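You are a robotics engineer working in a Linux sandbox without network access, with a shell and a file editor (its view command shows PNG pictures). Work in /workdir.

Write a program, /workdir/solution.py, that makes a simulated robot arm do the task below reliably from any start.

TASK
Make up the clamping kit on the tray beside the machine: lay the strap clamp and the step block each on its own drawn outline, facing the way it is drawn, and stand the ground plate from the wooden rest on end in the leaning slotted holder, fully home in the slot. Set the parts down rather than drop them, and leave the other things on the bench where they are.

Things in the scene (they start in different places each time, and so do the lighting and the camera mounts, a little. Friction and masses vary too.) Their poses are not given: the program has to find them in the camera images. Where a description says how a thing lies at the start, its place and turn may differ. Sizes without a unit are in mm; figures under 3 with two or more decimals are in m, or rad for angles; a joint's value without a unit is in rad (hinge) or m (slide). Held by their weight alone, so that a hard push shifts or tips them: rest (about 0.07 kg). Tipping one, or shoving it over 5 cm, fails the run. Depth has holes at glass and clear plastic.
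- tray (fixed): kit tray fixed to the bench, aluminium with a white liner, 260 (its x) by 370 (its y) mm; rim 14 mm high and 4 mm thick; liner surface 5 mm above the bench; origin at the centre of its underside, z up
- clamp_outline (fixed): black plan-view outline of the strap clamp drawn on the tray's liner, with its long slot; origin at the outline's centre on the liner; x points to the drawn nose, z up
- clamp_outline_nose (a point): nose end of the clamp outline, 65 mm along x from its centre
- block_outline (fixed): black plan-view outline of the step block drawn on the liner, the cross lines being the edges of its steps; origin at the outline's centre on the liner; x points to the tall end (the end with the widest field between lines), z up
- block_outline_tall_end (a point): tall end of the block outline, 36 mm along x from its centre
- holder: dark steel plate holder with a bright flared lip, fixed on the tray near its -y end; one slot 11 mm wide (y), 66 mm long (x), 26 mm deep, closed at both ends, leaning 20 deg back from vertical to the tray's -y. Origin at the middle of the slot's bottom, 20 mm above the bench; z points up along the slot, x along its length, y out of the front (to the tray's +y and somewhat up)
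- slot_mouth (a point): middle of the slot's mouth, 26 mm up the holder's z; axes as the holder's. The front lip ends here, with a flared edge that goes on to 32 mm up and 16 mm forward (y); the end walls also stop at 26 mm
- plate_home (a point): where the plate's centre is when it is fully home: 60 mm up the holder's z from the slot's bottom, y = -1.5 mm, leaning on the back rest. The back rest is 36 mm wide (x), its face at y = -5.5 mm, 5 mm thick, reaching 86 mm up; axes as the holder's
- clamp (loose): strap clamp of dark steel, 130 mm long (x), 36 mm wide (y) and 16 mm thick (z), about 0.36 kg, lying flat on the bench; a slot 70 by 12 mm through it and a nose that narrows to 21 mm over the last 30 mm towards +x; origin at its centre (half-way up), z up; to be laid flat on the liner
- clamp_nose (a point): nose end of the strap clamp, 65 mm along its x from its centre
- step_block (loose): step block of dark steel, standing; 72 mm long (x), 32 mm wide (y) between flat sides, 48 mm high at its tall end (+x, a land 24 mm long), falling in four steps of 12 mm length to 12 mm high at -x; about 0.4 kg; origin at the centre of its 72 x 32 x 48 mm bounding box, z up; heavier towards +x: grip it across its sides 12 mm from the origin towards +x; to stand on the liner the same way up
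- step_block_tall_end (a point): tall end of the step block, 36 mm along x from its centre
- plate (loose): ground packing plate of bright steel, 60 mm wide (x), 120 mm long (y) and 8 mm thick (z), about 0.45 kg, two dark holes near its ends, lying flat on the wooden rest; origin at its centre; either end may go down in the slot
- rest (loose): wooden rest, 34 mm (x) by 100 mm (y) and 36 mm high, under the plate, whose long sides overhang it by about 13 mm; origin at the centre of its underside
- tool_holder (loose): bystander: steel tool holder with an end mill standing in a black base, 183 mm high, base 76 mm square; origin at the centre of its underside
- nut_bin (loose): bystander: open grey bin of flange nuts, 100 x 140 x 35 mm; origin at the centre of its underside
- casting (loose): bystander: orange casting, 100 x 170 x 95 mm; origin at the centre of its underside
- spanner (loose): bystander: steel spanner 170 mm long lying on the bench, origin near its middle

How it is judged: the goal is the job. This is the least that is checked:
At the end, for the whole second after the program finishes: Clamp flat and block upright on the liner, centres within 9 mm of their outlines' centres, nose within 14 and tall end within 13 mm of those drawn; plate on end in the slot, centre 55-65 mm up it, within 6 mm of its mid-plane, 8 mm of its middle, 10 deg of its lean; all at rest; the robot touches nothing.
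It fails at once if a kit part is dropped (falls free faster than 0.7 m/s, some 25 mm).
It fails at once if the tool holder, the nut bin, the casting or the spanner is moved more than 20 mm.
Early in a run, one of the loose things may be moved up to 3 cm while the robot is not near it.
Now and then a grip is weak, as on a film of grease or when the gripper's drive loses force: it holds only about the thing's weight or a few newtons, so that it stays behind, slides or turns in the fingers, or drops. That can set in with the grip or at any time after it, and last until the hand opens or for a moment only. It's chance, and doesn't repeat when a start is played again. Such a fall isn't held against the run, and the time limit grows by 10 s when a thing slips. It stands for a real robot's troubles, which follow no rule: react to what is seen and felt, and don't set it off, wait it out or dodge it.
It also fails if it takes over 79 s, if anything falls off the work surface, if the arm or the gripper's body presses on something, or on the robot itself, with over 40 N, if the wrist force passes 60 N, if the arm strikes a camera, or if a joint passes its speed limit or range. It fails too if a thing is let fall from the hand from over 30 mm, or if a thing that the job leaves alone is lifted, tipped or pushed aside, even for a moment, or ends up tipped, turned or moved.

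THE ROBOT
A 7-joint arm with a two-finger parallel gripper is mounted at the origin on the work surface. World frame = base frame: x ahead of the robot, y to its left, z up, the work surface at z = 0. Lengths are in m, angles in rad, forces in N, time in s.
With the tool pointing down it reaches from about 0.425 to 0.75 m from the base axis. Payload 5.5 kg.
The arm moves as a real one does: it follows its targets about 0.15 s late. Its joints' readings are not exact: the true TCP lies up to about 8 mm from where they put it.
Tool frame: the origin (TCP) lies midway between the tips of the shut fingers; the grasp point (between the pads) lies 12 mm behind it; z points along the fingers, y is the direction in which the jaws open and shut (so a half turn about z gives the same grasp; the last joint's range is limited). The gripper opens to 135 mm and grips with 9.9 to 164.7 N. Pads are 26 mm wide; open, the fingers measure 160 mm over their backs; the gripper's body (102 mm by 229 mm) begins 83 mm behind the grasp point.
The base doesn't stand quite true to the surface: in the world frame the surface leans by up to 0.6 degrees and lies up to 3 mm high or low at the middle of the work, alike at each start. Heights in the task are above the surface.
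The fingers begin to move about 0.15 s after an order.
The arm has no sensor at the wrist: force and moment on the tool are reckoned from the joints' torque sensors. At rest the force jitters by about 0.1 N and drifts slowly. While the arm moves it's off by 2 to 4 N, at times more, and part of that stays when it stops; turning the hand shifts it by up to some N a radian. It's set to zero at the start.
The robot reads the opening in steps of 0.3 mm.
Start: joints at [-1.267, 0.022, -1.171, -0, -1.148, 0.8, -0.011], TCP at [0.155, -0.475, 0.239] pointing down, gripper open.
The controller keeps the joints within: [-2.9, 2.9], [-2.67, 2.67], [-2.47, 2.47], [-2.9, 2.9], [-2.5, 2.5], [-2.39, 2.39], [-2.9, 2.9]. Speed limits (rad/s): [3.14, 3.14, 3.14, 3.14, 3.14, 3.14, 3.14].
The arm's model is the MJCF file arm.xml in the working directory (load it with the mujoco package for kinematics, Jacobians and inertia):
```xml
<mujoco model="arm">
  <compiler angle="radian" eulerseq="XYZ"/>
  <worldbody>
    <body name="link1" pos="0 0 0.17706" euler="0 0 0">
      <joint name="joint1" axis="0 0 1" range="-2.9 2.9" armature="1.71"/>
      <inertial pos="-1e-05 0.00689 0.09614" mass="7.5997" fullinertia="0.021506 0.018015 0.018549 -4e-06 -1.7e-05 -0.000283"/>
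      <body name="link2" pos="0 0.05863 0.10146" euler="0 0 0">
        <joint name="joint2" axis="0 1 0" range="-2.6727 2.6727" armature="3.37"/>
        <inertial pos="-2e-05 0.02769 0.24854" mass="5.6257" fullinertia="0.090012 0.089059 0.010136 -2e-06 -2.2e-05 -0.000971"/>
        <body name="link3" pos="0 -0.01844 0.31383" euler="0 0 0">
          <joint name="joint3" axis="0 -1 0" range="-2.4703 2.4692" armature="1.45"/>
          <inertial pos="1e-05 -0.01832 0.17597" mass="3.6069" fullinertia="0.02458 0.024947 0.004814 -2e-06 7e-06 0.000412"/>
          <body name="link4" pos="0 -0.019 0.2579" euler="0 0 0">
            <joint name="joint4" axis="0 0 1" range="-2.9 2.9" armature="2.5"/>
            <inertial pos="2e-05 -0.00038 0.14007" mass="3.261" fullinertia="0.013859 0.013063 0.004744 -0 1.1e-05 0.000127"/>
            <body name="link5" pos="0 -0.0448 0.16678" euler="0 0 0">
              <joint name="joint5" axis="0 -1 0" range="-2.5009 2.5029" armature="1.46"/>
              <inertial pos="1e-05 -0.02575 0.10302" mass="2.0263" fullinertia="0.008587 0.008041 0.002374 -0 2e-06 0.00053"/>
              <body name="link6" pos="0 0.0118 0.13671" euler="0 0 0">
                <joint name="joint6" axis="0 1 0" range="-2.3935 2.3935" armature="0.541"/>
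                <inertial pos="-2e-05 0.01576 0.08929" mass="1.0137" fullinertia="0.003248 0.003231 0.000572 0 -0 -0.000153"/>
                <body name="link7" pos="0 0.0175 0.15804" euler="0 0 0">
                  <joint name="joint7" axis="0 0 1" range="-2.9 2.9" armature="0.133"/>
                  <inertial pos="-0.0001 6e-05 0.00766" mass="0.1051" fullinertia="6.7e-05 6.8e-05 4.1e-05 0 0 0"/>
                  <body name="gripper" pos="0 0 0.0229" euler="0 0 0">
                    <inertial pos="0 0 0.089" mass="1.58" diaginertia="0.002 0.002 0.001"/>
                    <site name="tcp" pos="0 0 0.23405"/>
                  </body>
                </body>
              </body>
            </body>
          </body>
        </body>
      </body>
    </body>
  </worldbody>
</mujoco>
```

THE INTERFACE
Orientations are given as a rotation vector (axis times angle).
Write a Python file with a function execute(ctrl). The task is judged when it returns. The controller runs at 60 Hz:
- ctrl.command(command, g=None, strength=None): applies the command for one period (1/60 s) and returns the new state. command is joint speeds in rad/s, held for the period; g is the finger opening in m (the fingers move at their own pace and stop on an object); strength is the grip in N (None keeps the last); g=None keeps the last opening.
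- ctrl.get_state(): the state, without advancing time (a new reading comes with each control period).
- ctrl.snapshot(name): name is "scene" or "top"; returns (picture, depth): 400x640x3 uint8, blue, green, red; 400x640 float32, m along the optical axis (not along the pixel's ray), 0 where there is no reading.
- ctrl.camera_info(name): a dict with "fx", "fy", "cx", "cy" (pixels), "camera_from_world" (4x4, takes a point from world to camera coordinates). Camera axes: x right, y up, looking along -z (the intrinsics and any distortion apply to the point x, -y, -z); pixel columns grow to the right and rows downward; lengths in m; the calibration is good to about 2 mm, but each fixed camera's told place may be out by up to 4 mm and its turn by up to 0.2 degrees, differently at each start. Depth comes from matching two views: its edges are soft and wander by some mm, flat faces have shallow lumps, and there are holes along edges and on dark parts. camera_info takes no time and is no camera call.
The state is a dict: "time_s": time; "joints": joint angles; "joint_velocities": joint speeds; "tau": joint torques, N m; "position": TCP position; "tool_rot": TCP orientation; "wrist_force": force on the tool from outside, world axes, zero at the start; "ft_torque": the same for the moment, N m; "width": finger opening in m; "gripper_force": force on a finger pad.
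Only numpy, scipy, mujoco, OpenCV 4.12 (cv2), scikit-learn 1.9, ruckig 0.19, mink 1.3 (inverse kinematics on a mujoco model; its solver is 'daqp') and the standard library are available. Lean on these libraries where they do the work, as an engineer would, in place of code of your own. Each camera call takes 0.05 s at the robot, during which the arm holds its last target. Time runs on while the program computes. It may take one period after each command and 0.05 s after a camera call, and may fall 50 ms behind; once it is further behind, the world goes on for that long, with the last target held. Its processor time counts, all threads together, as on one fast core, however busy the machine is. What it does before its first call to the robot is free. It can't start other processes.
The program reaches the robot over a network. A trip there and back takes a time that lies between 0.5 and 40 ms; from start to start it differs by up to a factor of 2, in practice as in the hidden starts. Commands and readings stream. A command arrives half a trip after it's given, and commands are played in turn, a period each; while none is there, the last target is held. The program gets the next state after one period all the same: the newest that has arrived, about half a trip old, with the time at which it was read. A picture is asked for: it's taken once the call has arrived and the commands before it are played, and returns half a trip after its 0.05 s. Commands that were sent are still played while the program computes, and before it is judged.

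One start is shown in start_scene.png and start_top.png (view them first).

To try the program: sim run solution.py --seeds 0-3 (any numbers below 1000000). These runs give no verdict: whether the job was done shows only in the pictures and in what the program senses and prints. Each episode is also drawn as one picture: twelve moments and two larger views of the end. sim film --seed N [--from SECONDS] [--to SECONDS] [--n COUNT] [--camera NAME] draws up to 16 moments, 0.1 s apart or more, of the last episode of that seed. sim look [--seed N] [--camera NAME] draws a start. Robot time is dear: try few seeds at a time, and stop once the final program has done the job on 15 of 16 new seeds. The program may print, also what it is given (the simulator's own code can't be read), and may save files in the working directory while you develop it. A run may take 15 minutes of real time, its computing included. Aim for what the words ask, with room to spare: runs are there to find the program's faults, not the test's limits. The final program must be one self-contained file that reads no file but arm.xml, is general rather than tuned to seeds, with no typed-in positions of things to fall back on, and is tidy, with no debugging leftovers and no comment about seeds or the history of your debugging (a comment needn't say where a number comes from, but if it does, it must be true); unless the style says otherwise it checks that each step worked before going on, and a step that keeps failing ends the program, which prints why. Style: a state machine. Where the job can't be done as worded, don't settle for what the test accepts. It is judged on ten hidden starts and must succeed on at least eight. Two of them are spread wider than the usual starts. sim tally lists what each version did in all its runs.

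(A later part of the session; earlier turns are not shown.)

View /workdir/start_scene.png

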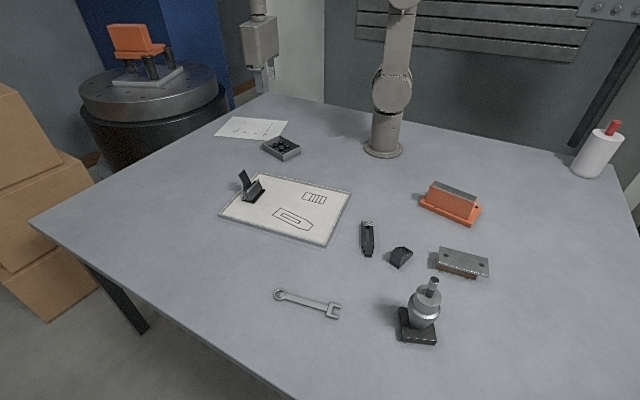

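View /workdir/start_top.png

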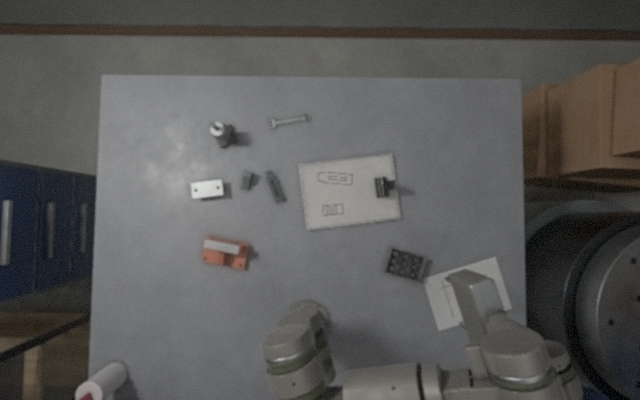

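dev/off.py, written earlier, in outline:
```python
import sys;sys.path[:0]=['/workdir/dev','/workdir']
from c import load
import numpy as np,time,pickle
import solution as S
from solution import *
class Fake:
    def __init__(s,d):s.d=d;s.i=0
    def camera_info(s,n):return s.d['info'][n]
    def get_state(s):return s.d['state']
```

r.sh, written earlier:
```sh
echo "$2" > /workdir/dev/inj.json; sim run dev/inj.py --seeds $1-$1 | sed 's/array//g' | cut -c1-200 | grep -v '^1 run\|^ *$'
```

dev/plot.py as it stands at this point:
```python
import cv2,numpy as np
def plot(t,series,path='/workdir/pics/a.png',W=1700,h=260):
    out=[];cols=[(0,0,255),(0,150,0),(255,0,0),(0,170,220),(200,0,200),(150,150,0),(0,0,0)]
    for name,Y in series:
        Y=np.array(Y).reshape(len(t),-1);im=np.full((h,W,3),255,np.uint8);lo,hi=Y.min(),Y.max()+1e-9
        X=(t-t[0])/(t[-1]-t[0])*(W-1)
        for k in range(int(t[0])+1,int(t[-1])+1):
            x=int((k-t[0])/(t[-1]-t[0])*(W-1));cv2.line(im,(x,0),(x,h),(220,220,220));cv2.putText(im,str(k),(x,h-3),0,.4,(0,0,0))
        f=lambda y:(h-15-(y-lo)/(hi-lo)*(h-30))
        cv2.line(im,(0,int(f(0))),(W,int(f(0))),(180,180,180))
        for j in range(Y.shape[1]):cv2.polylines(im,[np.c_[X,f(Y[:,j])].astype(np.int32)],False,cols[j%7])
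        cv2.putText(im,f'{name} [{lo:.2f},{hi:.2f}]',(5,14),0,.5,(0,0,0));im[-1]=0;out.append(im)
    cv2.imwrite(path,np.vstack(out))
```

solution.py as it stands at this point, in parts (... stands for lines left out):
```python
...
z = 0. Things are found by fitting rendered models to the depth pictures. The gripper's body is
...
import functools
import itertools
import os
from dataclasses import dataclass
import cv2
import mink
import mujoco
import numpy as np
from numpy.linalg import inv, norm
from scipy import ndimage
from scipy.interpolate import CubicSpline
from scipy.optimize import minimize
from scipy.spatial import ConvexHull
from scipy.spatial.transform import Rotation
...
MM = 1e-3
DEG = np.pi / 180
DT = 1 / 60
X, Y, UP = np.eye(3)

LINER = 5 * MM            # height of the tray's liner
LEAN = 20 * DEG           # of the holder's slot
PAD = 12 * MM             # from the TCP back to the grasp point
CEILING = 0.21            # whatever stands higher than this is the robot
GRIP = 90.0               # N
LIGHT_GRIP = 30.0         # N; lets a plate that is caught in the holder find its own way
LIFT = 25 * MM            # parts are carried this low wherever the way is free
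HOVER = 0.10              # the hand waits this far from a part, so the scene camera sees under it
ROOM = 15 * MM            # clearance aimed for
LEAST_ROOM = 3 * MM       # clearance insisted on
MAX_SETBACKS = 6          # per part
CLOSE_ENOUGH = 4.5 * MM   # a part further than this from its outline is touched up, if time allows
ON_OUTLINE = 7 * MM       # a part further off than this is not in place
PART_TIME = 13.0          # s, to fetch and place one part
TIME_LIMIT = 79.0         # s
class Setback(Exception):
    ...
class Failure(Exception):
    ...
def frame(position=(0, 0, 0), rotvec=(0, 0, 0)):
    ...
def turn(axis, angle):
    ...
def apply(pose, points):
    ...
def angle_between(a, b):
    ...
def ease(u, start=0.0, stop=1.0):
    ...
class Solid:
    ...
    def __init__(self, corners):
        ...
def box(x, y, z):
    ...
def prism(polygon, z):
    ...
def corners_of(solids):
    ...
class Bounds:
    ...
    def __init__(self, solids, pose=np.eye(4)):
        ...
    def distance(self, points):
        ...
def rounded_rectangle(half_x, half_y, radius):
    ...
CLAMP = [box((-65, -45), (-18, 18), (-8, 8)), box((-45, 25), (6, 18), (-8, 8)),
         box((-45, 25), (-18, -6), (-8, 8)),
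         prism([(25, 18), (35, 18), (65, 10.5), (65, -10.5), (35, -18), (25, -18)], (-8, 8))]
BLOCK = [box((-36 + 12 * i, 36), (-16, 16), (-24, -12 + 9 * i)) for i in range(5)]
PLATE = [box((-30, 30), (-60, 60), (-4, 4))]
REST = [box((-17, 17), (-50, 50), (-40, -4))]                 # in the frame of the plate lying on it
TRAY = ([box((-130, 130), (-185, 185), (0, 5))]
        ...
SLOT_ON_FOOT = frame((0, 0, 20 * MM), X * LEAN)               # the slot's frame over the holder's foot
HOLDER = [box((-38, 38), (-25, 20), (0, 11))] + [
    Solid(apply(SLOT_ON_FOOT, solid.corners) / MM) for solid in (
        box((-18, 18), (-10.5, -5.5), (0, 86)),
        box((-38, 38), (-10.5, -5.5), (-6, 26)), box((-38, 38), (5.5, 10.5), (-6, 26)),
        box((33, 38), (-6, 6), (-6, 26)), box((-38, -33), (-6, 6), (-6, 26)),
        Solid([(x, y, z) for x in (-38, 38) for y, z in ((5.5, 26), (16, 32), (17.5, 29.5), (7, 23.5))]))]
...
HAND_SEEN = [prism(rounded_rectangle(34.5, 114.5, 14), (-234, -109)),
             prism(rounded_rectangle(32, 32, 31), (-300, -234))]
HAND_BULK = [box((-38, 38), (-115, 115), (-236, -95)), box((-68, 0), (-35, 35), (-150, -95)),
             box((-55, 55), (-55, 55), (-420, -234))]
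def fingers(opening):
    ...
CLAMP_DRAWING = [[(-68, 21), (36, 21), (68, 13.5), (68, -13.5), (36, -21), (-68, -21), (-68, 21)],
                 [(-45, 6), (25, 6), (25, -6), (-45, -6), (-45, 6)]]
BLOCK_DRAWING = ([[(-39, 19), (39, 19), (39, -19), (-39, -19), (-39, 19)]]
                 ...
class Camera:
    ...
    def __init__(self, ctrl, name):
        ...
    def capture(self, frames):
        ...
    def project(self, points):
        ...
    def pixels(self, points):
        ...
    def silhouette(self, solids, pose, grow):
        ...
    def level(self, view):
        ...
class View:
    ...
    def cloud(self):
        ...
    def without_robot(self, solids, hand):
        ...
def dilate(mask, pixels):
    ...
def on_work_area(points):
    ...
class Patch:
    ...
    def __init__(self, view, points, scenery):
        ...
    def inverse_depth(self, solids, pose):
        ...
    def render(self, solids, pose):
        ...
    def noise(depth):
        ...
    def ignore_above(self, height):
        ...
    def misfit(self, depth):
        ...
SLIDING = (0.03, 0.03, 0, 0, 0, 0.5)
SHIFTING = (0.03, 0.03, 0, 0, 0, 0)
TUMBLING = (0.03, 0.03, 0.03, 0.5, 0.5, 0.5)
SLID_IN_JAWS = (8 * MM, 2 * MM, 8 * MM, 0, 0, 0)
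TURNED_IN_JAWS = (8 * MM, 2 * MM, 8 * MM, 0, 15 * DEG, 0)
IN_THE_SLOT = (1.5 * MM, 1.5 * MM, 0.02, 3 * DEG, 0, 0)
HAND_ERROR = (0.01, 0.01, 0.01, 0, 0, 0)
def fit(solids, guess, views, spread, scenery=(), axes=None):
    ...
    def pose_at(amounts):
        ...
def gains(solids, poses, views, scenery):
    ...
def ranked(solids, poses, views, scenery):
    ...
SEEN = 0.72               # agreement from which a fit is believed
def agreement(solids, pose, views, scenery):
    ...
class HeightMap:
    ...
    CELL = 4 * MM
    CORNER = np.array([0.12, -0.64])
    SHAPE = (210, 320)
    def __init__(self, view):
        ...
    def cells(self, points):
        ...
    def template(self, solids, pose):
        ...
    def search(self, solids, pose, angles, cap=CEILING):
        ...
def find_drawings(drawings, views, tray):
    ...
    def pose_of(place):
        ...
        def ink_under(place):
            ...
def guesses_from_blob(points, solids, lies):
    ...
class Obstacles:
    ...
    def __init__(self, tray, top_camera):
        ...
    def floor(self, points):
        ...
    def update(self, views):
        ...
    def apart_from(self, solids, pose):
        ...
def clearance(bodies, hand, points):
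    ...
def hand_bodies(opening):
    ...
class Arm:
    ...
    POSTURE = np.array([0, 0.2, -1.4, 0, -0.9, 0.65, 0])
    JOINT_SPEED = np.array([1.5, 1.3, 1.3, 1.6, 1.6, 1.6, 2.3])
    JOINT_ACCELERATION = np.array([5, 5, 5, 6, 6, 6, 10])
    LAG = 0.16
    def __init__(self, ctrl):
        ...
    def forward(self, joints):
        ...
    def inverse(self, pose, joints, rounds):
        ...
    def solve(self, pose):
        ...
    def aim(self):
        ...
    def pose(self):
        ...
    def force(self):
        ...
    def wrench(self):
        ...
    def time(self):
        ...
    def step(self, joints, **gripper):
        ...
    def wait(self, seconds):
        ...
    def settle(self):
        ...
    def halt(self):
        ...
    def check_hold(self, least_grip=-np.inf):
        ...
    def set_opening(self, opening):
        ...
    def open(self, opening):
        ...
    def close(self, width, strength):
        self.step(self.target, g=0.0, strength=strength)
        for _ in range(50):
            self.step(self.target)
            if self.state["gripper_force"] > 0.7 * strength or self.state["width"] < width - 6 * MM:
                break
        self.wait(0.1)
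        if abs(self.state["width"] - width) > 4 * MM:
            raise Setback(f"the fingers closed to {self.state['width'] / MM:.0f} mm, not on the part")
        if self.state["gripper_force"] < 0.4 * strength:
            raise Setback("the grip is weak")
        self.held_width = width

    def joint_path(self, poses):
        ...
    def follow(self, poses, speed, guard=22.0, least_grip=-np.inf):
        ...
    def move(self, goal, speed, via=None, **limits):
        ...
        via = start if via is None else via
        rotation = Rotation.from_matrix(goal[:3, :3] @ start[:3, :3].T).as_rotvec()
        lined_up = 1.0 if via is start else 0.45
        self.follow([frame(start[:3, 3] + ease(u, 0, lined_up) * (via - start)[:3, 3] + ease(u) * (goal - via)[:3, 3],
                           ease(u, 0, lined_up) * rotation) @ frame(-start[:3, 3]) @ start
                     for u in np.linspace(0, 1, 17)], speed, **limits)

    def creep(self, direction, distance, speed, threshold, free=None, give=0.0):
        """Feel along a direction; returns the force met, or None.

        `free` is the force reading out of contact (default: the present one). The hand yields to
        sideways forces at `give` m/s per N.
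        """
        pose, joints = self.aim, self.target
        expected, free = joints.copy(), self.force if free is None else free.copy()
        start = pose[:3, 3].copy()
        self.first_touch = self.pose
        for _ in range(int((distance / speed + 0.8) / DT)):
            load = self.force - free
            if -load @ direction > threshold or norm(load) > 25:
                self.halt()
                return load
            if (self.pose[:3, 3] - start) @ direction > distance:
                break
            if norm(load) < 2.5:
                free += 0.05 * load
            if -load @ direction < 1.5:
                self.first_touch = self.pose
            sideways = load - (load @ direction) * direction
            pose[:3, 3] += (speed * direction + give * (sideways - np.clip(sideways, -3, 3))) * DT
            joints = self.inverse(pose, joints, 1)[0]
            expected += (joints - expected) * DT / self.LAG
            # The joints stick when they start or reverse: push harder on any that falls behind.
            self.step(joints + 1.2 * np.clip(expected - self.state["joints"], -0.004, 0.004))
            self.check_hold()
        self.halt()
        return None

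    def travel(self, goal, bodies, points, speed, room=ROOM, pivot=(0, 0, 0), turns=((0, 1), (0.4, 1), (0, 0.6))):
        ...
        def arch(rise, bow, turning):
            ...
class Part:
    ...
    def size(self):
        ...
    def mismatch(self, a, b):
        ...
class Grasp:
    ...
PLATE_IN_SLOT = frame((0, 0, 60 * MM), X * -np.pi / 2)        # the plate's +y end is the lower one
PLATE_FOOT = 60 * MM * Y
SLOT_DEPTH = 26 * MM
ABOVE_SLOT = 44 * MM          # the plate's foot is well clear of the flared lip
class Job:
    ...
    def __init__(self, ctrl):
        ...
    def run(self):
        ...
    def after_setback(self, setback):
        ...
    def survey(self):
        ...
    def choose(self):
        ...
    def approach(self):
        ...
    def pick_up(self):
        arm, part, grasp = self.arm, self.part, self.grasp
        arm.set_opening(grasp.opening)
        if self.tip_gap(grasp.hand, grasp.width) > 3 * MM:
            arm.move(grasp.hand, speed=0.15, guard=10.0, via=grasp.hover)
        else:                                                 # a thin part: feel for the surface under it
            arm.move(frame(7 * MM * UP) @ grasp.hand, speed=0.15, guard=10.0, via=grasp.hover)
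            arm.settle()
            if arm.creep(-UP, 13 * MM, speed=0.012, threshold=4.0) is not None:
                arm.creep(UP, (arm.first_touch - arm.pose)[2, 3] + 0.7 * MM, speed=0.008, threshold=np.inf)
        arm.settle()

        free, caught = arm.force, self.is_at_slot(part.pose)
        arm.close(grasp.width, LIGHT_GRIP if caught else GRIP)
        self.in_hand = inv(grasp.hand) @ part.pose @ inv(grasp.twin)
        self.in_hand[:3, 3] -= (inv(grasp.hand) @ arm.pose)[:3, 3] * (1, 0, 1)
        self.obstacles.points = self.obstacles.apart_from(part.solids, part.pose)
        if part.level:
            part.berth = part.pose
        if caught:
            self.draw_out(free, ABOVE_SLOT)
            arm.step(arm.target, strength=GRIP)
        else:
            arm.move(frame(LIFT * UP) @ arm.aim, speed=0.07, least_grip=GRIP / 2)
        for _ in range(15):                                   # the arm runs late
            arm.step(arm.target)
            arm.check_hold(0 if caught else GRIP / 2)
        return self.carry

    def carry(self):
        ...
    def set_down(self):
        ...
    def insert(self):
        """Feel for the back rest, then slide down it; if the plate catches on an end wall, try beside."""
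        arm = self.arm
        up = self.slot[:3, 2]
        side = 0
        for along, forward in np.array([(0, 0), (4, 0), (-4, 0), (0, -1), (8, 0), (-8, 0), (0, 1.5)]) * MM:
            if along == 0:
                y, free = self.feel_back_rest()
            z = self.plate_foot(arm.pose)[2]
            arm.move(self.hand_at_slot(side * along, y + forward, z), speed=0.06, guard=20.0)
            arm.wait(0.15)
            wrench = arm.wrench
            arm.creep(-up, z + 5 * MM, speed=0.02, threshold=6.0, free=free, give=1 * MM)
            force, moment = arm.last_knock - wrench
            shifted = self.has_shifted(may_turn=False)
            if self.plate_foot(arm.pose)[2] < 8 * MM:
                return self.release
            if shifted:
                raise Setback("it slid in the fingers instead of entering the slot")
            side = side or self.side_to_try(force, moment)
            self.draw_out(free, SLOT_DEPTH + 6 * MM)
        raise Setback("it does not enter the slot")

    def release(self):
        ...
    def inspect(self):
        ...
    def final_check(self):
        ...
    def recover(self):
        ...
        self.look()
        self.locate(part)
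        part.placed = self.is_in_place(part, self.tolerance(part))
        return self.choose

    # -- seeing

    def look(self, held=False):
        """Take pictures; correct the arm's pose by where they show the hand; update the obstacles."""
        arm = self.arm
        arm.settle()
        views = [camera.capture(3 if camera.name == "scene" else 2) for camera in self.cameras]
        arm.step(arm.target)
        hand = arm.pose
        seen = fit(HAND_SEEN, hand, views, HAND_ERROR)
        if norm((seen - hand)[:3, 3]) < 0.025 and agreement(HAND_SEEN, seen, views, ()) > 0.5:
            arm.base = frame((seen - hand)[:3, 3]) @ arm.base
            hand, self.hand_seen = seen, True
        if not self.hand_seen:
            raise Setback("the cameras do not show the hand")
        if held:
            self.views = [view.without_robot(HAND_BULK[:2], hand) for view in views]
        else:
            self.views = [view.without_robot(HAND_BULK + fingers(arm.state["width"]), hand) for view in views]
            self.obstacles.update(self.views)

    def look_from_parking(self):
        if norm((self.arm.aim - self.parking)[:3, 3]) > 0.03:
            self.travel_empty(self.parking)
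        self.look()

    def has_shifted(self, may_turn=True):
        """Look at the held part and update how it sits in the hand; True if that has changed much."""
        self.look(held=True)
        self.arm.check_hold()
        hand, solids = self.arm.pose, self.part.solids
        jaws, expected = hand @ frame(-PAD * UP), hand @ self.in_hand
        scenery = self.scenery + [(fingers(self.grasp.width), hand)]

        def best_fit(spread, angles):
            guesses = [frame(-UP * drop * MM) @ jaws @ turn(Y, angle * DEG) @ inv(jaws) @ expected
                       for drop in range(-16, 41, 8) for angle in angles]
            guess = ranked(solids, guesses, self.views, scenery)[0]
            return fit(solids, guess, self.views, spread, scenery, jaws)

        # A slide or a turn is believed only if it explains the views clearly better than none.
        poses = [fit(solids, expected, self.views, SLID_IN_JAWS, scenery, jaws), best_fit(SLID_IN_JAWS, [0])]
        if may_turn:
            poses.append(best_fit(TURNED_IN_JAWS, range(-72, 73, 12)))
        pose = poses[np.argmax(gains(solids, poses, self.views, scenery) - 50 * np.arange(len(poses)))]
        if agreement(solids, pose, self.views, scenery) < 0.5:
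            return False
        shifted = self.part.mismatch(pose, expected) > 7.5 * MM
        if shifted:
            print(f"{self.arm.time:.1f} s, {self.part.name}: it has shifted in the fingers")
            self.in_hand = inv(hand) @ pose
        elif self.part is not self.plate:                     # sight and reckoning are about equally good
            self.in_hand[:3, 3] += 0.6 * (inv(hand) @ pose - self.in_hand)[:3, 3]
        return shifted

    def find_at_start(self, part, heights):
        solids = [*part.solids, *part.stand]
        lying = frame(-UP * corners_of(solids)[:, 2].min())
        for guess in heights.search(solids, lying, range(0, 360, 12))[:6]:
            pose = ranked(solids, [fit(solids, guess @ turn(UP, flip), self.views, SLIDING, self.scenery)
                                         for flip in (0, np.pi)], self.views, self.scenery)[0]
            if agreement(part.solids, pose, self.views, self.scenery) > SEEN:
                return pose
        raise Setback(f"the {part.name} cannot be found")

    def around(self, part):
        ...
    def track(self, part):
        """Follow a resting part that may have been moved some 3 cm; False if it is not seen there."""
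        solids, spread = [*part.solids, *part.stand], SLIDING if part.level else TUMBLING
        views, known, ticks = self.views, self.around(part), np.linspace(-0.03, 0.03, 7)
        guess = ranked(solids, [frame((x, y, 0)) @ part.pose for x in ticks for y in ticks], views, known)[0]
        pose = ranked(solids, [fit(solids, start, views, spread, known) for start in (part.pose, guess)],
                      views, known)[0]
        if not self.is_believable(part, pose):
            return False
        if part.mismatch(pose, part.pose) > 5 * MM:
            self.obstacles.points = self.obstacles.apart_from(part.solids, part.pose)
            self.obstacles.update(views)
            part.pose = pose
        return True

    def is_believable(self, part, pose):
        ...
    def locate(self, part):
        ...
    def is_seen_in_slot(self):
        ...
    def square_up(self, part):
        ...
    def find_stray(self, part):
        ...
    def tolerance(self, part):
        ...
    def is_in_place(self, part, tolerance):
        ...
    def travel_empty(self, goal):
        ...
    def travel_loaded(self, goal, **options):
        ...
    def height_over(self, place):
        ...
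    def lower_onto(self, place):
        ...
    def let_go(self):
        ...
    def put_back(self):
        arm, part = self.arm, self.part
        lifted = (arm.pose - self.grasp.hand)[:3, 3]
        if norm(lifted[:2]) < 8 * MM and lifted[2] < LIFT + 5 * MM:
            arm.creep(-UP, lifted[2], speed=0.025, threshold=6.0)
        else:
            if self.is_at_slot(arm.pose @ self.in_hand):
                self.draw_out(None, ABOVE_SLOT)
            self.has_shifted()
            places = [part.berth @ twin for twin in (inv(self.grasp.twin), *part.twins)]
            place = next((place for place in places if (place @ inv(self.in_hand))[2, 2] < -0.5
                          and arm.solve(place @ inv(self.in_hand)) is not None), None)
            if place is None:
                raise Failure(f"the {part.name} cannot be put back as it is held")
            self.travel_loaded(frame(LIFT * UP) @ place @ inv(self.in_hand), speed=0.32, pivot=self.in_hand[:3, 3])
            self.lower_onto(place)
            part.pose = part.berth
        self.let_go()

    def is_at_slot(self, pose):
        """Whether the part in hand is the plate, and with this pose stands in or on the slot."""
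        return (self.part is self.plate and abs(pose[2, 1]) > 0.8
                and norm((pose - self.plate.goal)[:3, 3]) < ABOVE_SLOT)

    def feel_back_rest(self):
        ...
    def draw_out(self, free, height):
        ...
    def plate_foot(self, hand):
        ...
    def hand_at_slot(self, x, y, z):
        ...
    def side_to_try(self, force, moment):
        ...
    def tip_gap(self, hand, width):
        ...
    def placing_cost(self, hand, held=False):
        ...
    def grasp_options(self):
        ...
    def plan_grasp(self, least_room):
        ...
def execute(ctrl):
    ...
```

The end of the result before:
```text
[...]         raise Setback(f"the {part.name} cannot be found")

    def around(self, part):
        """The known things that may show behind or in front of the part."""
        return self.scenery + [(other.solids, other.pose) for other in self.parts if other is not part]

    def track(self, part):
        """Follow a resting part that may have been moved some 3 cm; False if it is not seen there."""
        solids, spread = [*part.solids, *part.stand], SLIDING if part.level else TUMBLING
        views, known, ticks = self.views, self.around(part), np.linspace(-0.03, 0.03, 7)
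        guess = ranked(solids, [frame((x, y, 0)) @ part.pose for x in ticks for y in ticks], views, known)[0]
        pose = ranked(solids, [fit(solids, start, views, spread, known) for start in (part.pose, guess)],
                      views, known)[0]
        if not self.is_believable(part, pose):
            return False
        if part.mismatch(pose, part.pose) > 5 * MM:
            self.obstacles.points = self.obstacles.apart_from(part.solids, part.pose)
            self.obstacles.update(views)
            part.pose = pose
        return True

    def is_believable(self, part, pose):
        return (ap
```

```bash
cd /workdir; python3 - <<'E'
s=open('solution.py').read()
def rep(a,b,n=1):
    global s
    assert s.count(a)==n,(a,s.count(a))
    s=s.replace(a,b)
rep("LIGHT_GRIP = 30.0         # N; lets a plate that is caught in the holder find its own way","LIGHT_GRIP = 10.0         # N; for closing on a plate that is caught in the holder and cannot give way")
rep('''        if abs(self.state["width"] - width) > 4 * MM:''','''        if not -4 * MM < self.state["width"] - width < (8 if strength < GRIP else 4) * MM:''')
rep('''            self.draw_out(free, ABOVE_SLOT)
            arm.step(arm.target, strength=GRIP)
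''','''            arm.creep(self.slot[:3, 2], 3 * MM, speed=0.004, threshold=20.0, free=free, give=1 * MM)
            arm.step(arm.target, strength=2 * LIGHT_GRIP)
            self.draw_out(free, ABOVE_SLOT)
            arm.step(arm.target, strength=GRIP)
''')
rep("def look(self, held=False):","def look(self, held=False, calibrate=True):")
rep('''        seen = fit(HAND_SEEN, hand, views, HAND_ERROR)
        if norm((seen - hand)[:3, 3]) < 0.025 and agreement(HAND_SEEN, seen, views, ()) > 0.5:
            arm.base = frame((seen - hand)[:3, 3]) @ arm.base
            hand, self.hand_seen = seen, True
''','''        if calibrate:
            seen = fit(HAND_SEEN, hand, views, HAND_ERROR)
            if norm((seen - hand)[:3, 3]) < 0.025 and agreement(HAND_SEEN, seen, views, ()) > 0.5:
                arm.base = frame((seen - hand)[:3, 3]) @ arm.base
                hand, self.hand_seen = seen, True
''')
rep("has_shifted(may_turn=False)","has_shifted(inserting=True)")
rep('''    def has_shifted(self, may_turn=True):
        """Look at the held part and update how it sits in the hand; True if that has changed much."""
        self.look(held=True)
''','''    def has_shifted(self, inserting=False):
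        """Look at the held part and update how it sits in the hand; True if that has changed much.

        While inserting, only a slide is looked for, and the positions found by touch are kept valid.
        """
        self.look(held=True, calibrate=not inserting)
''')
rep("        if may_turn:\n","        if not inserting:\n")
rep('''                                         for flip in (0, np.pi)]''','''                                   for flip in (0, np.pi)]''')
open('solution.py','w').write(s)
E
sh dev/r.sh 22 '{"redo":1,"only":["plate"]}'
```

```text
seed 22: ran (52.92 s, 2.13 s of it while the program computed)
  peaks (forces smoothed over 0.04 s; joint_speed as a share of its limit): {'wrist_N': 37.94, 'joint_speed': 0.32}
  printed:
      4.0 pick plate [479.7 315.8  28.4] tilt 15 open 90
      11.9 creep [-0.7  3.7  1.9] foot [ 0.6 -0.4 37.9]
      14.5 creep [ 0.9 -3.8  9.8] foot [ 0.9  1.3 -1.3]
      16.5 in place False plate [ 1.6  3.4 -1.3] [1. 0. 0.] level False agree 0.92
    16.5 s, plate: it did not come to rest in its place
      17.8 in place False plate [ 1.1  2.6 -1.3] [ 1. -0.  0.] level False agree 0.93
      19.3 pick plate [ 544.3 -368.7   65. ] tilt 45 open 90
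      22.3 creep None foot [ 0.8 -0.7  0.7]
      24.0 creep None foot [ 0.8 -0.4 45.3]
    25.5 s, plate: it has shifted in the fingers
      25.5 held plate [-41.6  -0.5  22.8] [ 0.  0. -0.]
    26.7 s, plate: it slipped out of the fingers
      27.0 in place False plate [ 1.8  2.5 -0.7] [ 1.4 -0.   0. ] level False agree 0.96
      27.0 track plate True [ 1.5  4.3 -5.8] [ 7.  -3.  -3.3]
      28.3 track plate True [-0.8 -5.7  5.5] [-7.   1.7  7.2]
      29.7 pick plate [ 546.4 -369.5   65. ] tilt 45 open 90
      31.6 creep [-19.1   8.7  14.5] foot [ 1.4 -0.7 -2.3]
      31.8 creep [-22.6  11.9  18.3] foot [ 1.3 -0.7 -2.3]
    31.8 s, plate: it is stuck in the slot
      32.1 creep [ 0.1  9.1 10.3] foot [ 1.3 -1.3 -2.6]
      33.7 in place False plate [ 2.1  3.1 -1.2] [1.3 0.  0. ] level False agree 0.92
      34.9 pick plate [ 545.3 -368.5   64.6] tilt 45 open 90
      36.8 creep [-18.5   8.9  14.7] foot [ 1.2  0.1 -3. ]
      37.0 creep [-20.9  11.4  17. ] foot [ 1.2  0.1 -3. ]
    37.0 s, plate: it is stuck in the slot
      37.2 creep [1.8 2.8 6.1] foot [ 1.1 -0.3 -3.2]
      38.9 in place False plate [ 1.8  3.  -1.5] [0.9 0.  0. ] level False agree 0.94
      39.6 pick plate [ 545.1 -368.7   64.6] tilt 45 open 90
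      42.5 creep None foot [0.6 0.7 0.5]
      44.3 creep None foot [ 0.4  0.7 45.4]
      47.1 creep [0.1 3.5 2.4] foot [ 0.7 -0.1 38.2]
      49.6 creep [-1.  -1.1  6.1] foot [0.1 0.9 1.5]
      51.6 in place True plate [ 1.4  3.  -1.4] [1. 0. 0.] level False agree 0.94
    Kit made up after 51.6 s. Seen off centre: plate 3.6 mm, clamp 396.0 mm, step block 340.2 mm.
    log 217487728
seed 22 drawn, picture: /workdir/pics/film_49_22.png
```

```bash
cd /workdir; python3 - <<'E'
s=open('solution.py').read()
def rep(a,b,n=1):
    global s
    assert s.count(a)==n,(a,s.count(a))
    s=s.replace(a,b)
rep("free=None, give=0.0):","free=None, give=0.0, guard=25.0):")
rep("norm(load) > 25:","norm(load) > guard:")
rep("speed=0.004, threshold=20.0, free=free, give=1 * MM)","speed=0.004, threshold=20.0, free=free, give=1 * MM, guard=38.0)")
rep('''not seen there."""
        solids, spread''','''not seen there."""
        if part is self.plate and self.is_at_slot(part.pose) and self.is_seen_in_slot():
            return True
        solids, spread''')
rep('''        """Whether the part in hand is the plate, and with this pose stands in or on the slot."""
        return (self.part is self.plate and abs(pose[2, 1]) > 0.8
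                and norm((pose - self.plate.goal)[:3, 3]) < ABOVE_SLOT)
''','''        """Whether a plate with this pose stands in or on the slot."""
        return abs(pose[2, 1]) > 0.8 and norm((pose - self.plate.goal)[:3, 3]) < ABOVE_SLOT
''')
rep("arm.force, self.is_at_slot(part.pose)","arm.force, part is self.plate and self.is_at_slot(part.pose)")
rep("            if self.is_at_slot(arm.pose @ self.in_hand):","            if part is self.plate and self.is_at_slot(arm.pose @ self.in_hand):")
open('solution.py','w').write(s)
E
sim run solution.py --seeds 100-107
```

```text
seed 100: ran (43.93 s, 1.86 s of it while the program computed)
  peaks (forces smoothed over 0.04 s; joint_speed as a share of its limit): {'wrist_N': 18.2, 'joint_speed': 0.72}
  printed:
    Kit made up after 42.4 s. Seen off centre: plate 2.4 mm, clamp 2.3 mm, step block 1.3 mm.
seed 101: ran (46.62 s, 2.03 s of it while the program computed)
  peaks (forces smoothed over 0.04 s; joint_speed as a share of its limit): {'wrist_N': 29.64, 'joint_speed': 0.71}
  printed:
    21.0 s, clamp: the grip has gone weak
    Kit made up after 45.1 s. Seen off centre: plate 3.7 mm, clamp 1.7 mm, step block 1.9 mm.
seed 102: ran (41.28 s, 1.9 s of it while the program computed)
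  peaks (forces smoothed over 0.04 s; joint_speed as a share of its limit): {'wrist_N': 23.92, 'joint_speed': 0.54}
  printed:
    Kit made up after 39.8 s. Seen off centre: plate 2.4 mm, clamp 2.5 mm, step block 1.6 mm.
seed 103: ran (42.31 s, 1.9 s of it while the program computed)
  peaks (forces smoothed over 0.04 s; joint_speed as a share of its limit): {'wrist_N': 19.32, 'joint_speed': 0.71}
  printed:
    Kit made up after 40.9 s. Seen off centre: plate 3.9 mm, clamp 1.8 mm, step block 2.1 mm.
seed 104: ran (41.16 s, 1.76 s of it while the program computed)
  peaks (forces smoothed over 0.04 s; joint_speed as a share of its limit): {'wrist_N': 22.66, 'joint_speed': 0.6}
  printed:
    Kit made up after 39.7 s. Seen off centre: plate 1.9 mm, clamp 0.7 mm, step block 1.8 mm.
seed 105: ran (41.38 s, 1.92 s of it while the program computed)
  peaks (forces smoothed over 0.04 s; joint_speed as a share of its limit): {'wrist_N': 23.24, 'joint_speed': 0.69}
  printed:
    Kit made up after 39.9 s. Seen off centre: plate 2.5 mm, clamp 1.4 mm, step block 1.9 mm.
seed 106: ran (43.92 s, 1.66 s of it while the program computed)
  peaks (forces smoothed over 0.04 s; joint_speed as a share of its limit): {'wrist_N': 11.6, 'joint_speed': 0.72}
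  printed:
    Kit made up after 42.5 s. Seen off centre: plate 2.1 mm, clamp 0.9 mm, step block 2.1 mm.
seed 107: ran (42.83 s, 2.01 s of it while the program computed)
  peaks (forces smoothed over 0.04 s; joint_speed as a share of its limit): {'wrist_N': 13.83, 'joint_speed': 0.72}
  printed:
    Kit made up after 41.4 s. Seen off centre: plate 2.4 mm, clamp 2.2 mm, step block 1.7 mm.
seed 100 drawn, picture: /workdir/pics/film_57_100.png
seed 101 drawn, picture: /workdir/pics/film_57_101.png
seed 102 drawn, picture: /workdir/pics/film_57_102.png
seed 103 drawn, picture: /workdir/pics/film_57_103.png
seed 104 drawn, picture: /workdir/pics/film_57_104.png
seed 105 drawn, picture: /workdir/pics/film_57_105.png
seed 106 drawn, picture: /workdir/pics/film_57_106.png
seed 107 drawn, picture: /workdir/pics/film_57_107.png
8 run
```

```bash
cd /workdir; cat > dev/ends.py <<'E'
import sys,cv2,numpy as np
rows=[]
for f in sys.argv[1:]:
    im=cv2.imread(f);a=cv2.resize(im[675+75:675+330,130:450],None,fx=1.5,fy=1.5,interpolation=cv2.INTER_CUBIC);b=cv2.resize(im[675+140:675+395,600+150:600+490],None,fx=1.5,fy=1.5,interpolation=cv2.INTER_CUBIC)
    r=np.hstack([a,b]);cv2.putText(r,f.split('_')[-1],(5,20),0,.7,(0,255,255),2);rows.append(r)
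cv2.imwrite('pics/a.png',np.vstack([np.hstack(rows[i:i+2]) for i in range(0,len(rows),2)]))
E
python3 dev/ends.py pics/film_57_10?.png
```

View /workdir/pics/a.png

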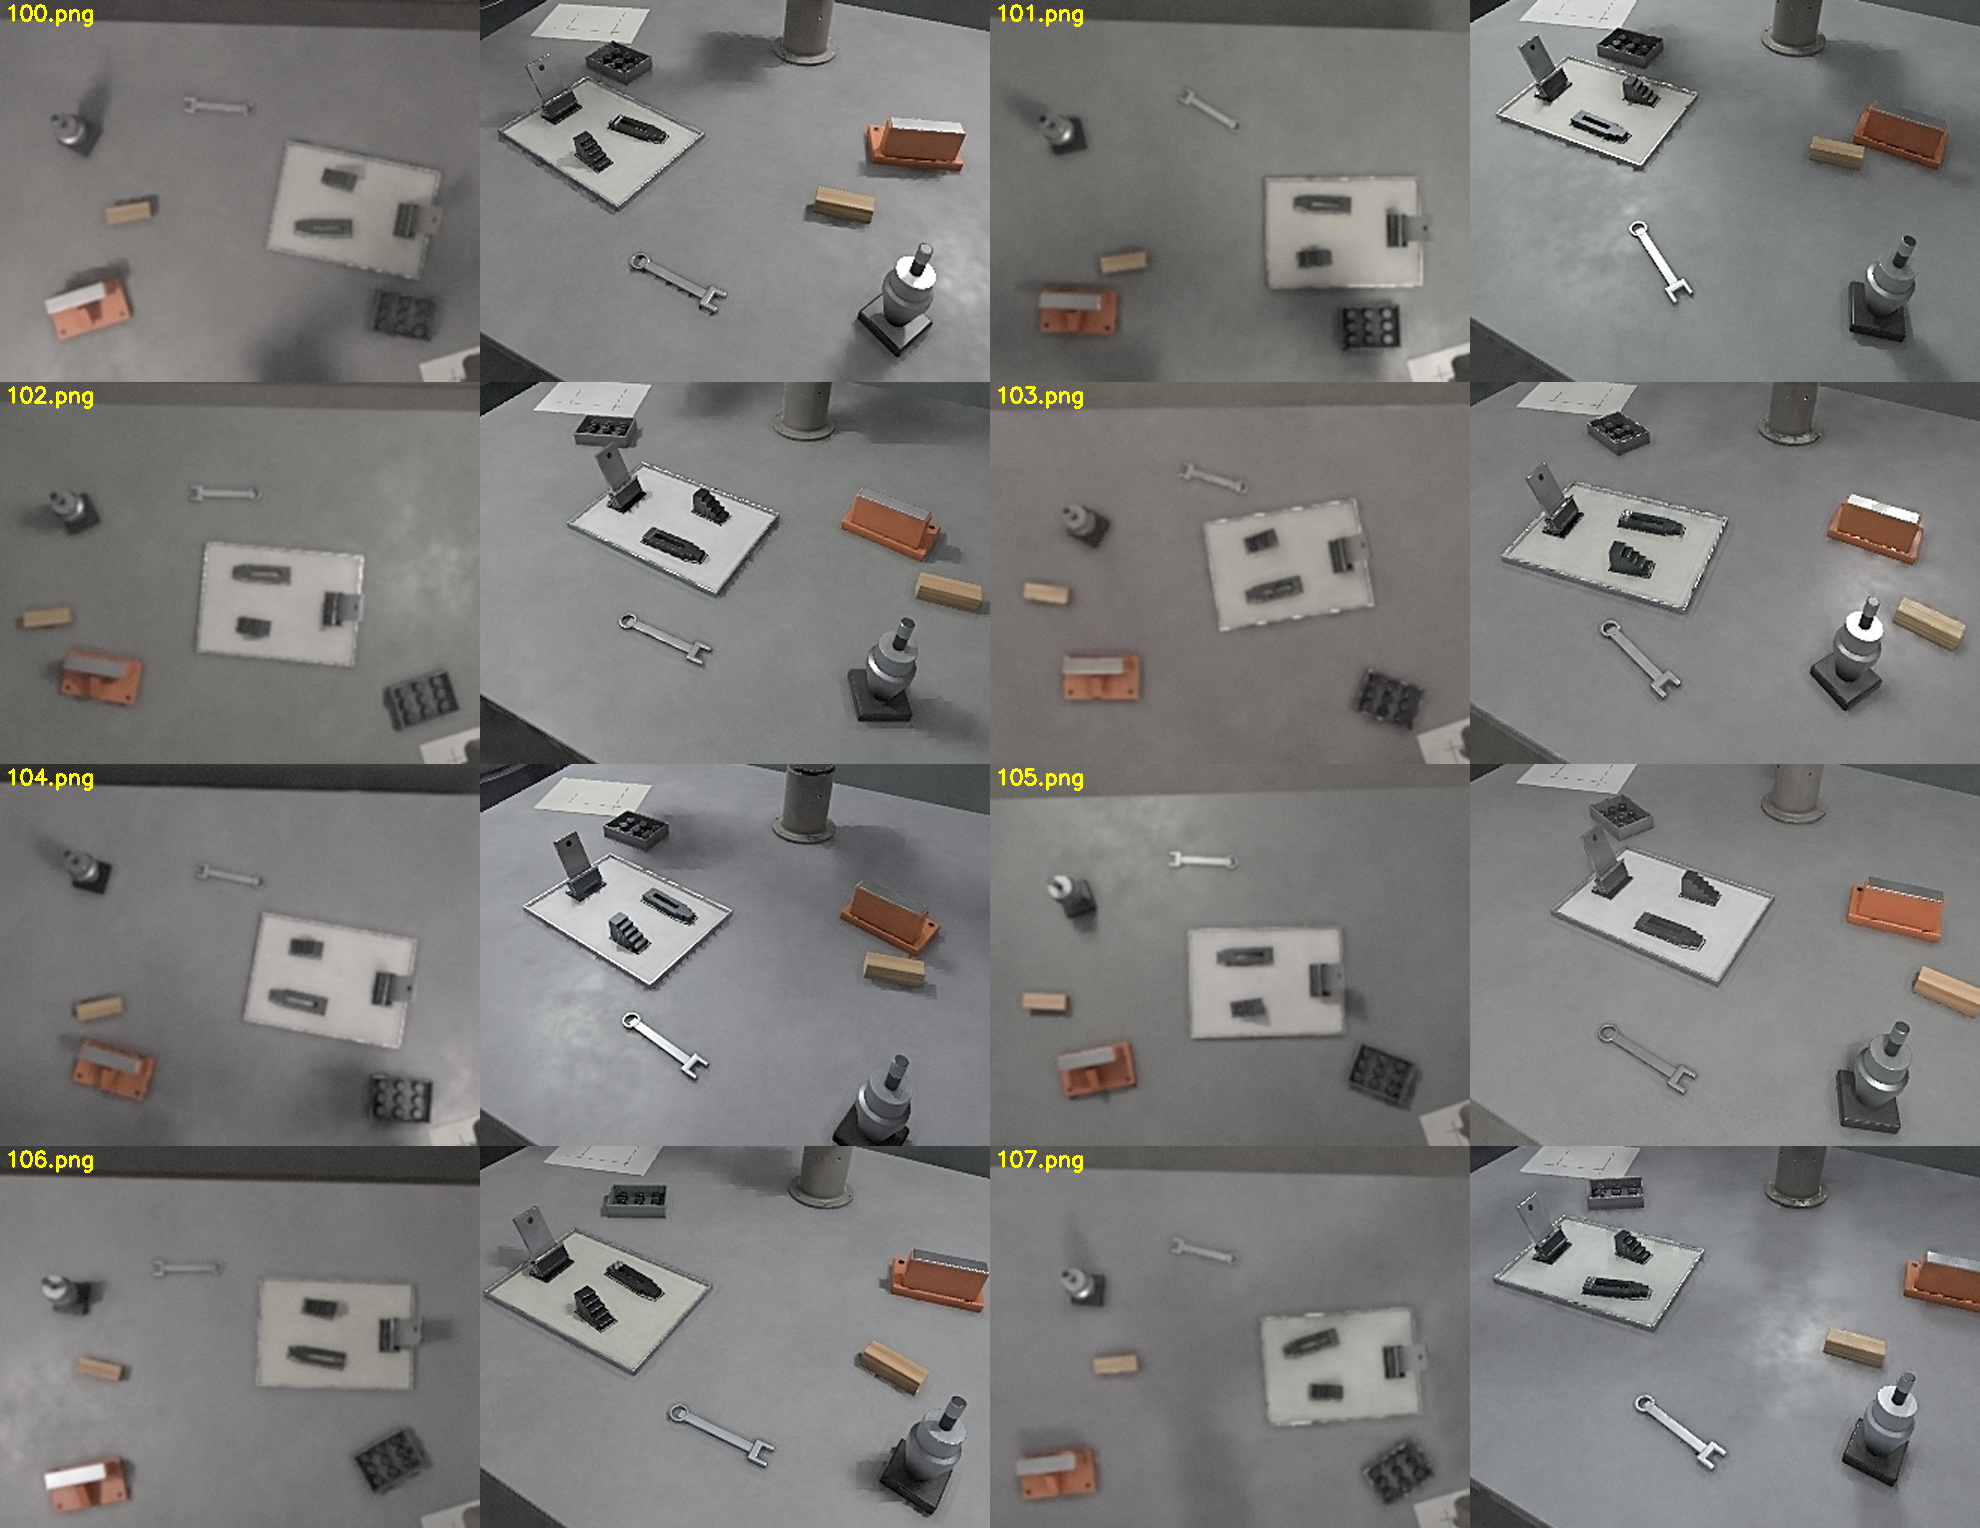

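```bash
cd /workdir; cat > dev/a4.py <<'E'
from off import *
import solution as S,collections
rng=np.random.default_rng(1)
class Kin(Fake):
    def __init__(s,d):super().__init__(d);s.st=dict(d['state']);s.mx=0
    def command(s,v,g=None,strength=None):
        s.st=dict(s.st,joints=s.st['joints']+v/60,time_s=s.st['time_s']+1/60);s.mx=max(s.mx,abs(v).max());return s.st
m0=S.minimize;res=[]
def mm(*a,**k):r=m0(*a,**k);res.append(-r.fun);return r
S.minimize=mm
bad=collections.Counter();T=[];n=0
for s in range(12):
  for k in range(6):
    c=Kin(load(s));j=Job(c);res.clear();j.survey();o=j.obstacles
    if k==0:
        print(s,'outline flips',np.round(np.array(res)*100),'part flips',[gains(p.solids,[p.pose,fit(p.solids,p.pose@turn(UP,np.pi),j.views,SLIDING,j.scenery)],j.views,j.scenery).round() for p in j.parts[1:]])
    def jig(P,d,a):return frame(P[:3,3]*(1,1,0)+np.r_[rng.uniform(-d,d,2),0],UP*rng.uniform(-a,a)*DEG)@frame(-P[:3,3]*(1,1,0))
    tr=j.scenery[0][1];M=jig(tr,.04,20);on=Bounds(TRAY,tr).distance(o.points*(1,1,0))<.03
    o.points[on]=apply(M,o.points[on]);o.rim=apply(M,o.rim);o.tray=M@tr;j.scenery=[(a,M@b) for a,b in j.scenery];j.slot=M@j.slot
    for p in j.parts:p.goal=M@p.goal
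    for p,a in zip(j.parts,(30,180,180)):
        own=Bounds([*p.solids,*p.stand],p.pose).distance(o.points)<.016;rest=o.points[~own]
        for _ in range(50):
            M=jig(p.pose,.04,a)
            if Bounds(p.solids,M@p.pose).distance(np.vstack([rest,o.rim])).min()>.035:break
        else:M=np.eye(4)
        o.points=np.vstack([rest,apply(M,o.points[own][Bounds(p.solids,p.pose).distance(o.points[own])<.004])]);p.pose=M@p.pose
    j.track=lambda p:True;j.has_shifted=lambda **k:False;a=j.arm;n+=1;t0=time.process_time()
    try:
        for _ in range(3):
            j.choose();p,g=j.part,j.grasp;a.state=c.st=dict(c.st,width=g.opening);j.travel_empty(g.hover);a.move(g.hand,speed=.15,via=g.hover)
            j.in_hand=inv(g.hand)@p.pose@inv(g.twin);o.points=o.apart_from(p.solids,p.pose);a.move(frame(LIFT*UP)@a.aim,speed=.07)
            j.carry();a.move(p.goal@inv(j.in_hand),speed=.1);a.move(a.aim@frame(-HOVER*UP),speed=.25);p.placed=True;p.pose=p.goal
        j.travel_empty(j.parking);T.append((c.st['time_s'],time.process_time()-t0,c.mx))
    except Setback as e:print('  ',s,k,j.part.name,e,j.part.pose[:2,3]*1e3,yaw(j.part.pose),j.slot[:2,3]*1e3,yaw(j.slot));bad[str(e)]+=1
print(n,bad,np.mean(T,0),np.max(T,0))
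E
cd dev; OMP_NUM_THREADS=1 OPENBLAS_NUM_THREADS=1 python3 a4.py | sed 's/array//g'
```

```text
0 outline flips [29. 23. 28. 26.] part flips [([1333., 1188.], dtype=float32), ([1730.,  653.], dtype=float32)]
1 outline flips [31. 25. 32. 29.] part flips [([1230., 1037.], dtype=float32), ([1507.,  464.], dtype=float32)]
2 outline flips [30. 24. 29. 27.] part flips [([1438., 1249.], dtype=float32), ([2049.,  767.], dtype=float32)]
3 outline flips [33. 26. 32. 30.] part flips [([1367., 1131.], dtype=float32), ([1711.,  685.], dtype=float32)]
4 outline flips [28. 23. 26. 25.] part flips [([1446., 1301.], dtype=float32), ([1649.,  394.], dtype=float32)]
5 outline flips [26. 22. 29. 27.] part flips [([1478., 1240.], dtype=float32), ([1596.,  472.], dtype=float32)]
6 outline flips [26. 21. 31. 29.] part flips [([1284., 1062.], dtype=float32), ([1887.,  592.], dtype=float32)]
7 outline flips [33. 26. 33. 31.] part flips [([1294., 1117.], dtype=float32), ([1883.,  612.], dtype=float32)]
8 outline flips [24. 20. 28. 26.] part flips [([1164.,  966.], dtype=float32), ([1536.,  398.], dtype=float32)]
9 outline flips [25. 21. 30. 28.] part flips [([1334., 1113.], dtype=float32), ([1539.,  559.], dtype=float32)]
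10 outline flips [27. 22. 26. 25.] part flips [([1379., 1202.], dtype=float32), ([1910.,  576.], dtype=float32)]
11 outline flips [24. 20. 26. 25.] part flips [([1185., 1006.], dtype=float32), ([1705.,  578.], dtype=float32)]
72 Counter() [20.9  0.7  2.2] [22.8  0.8  2.3]
```

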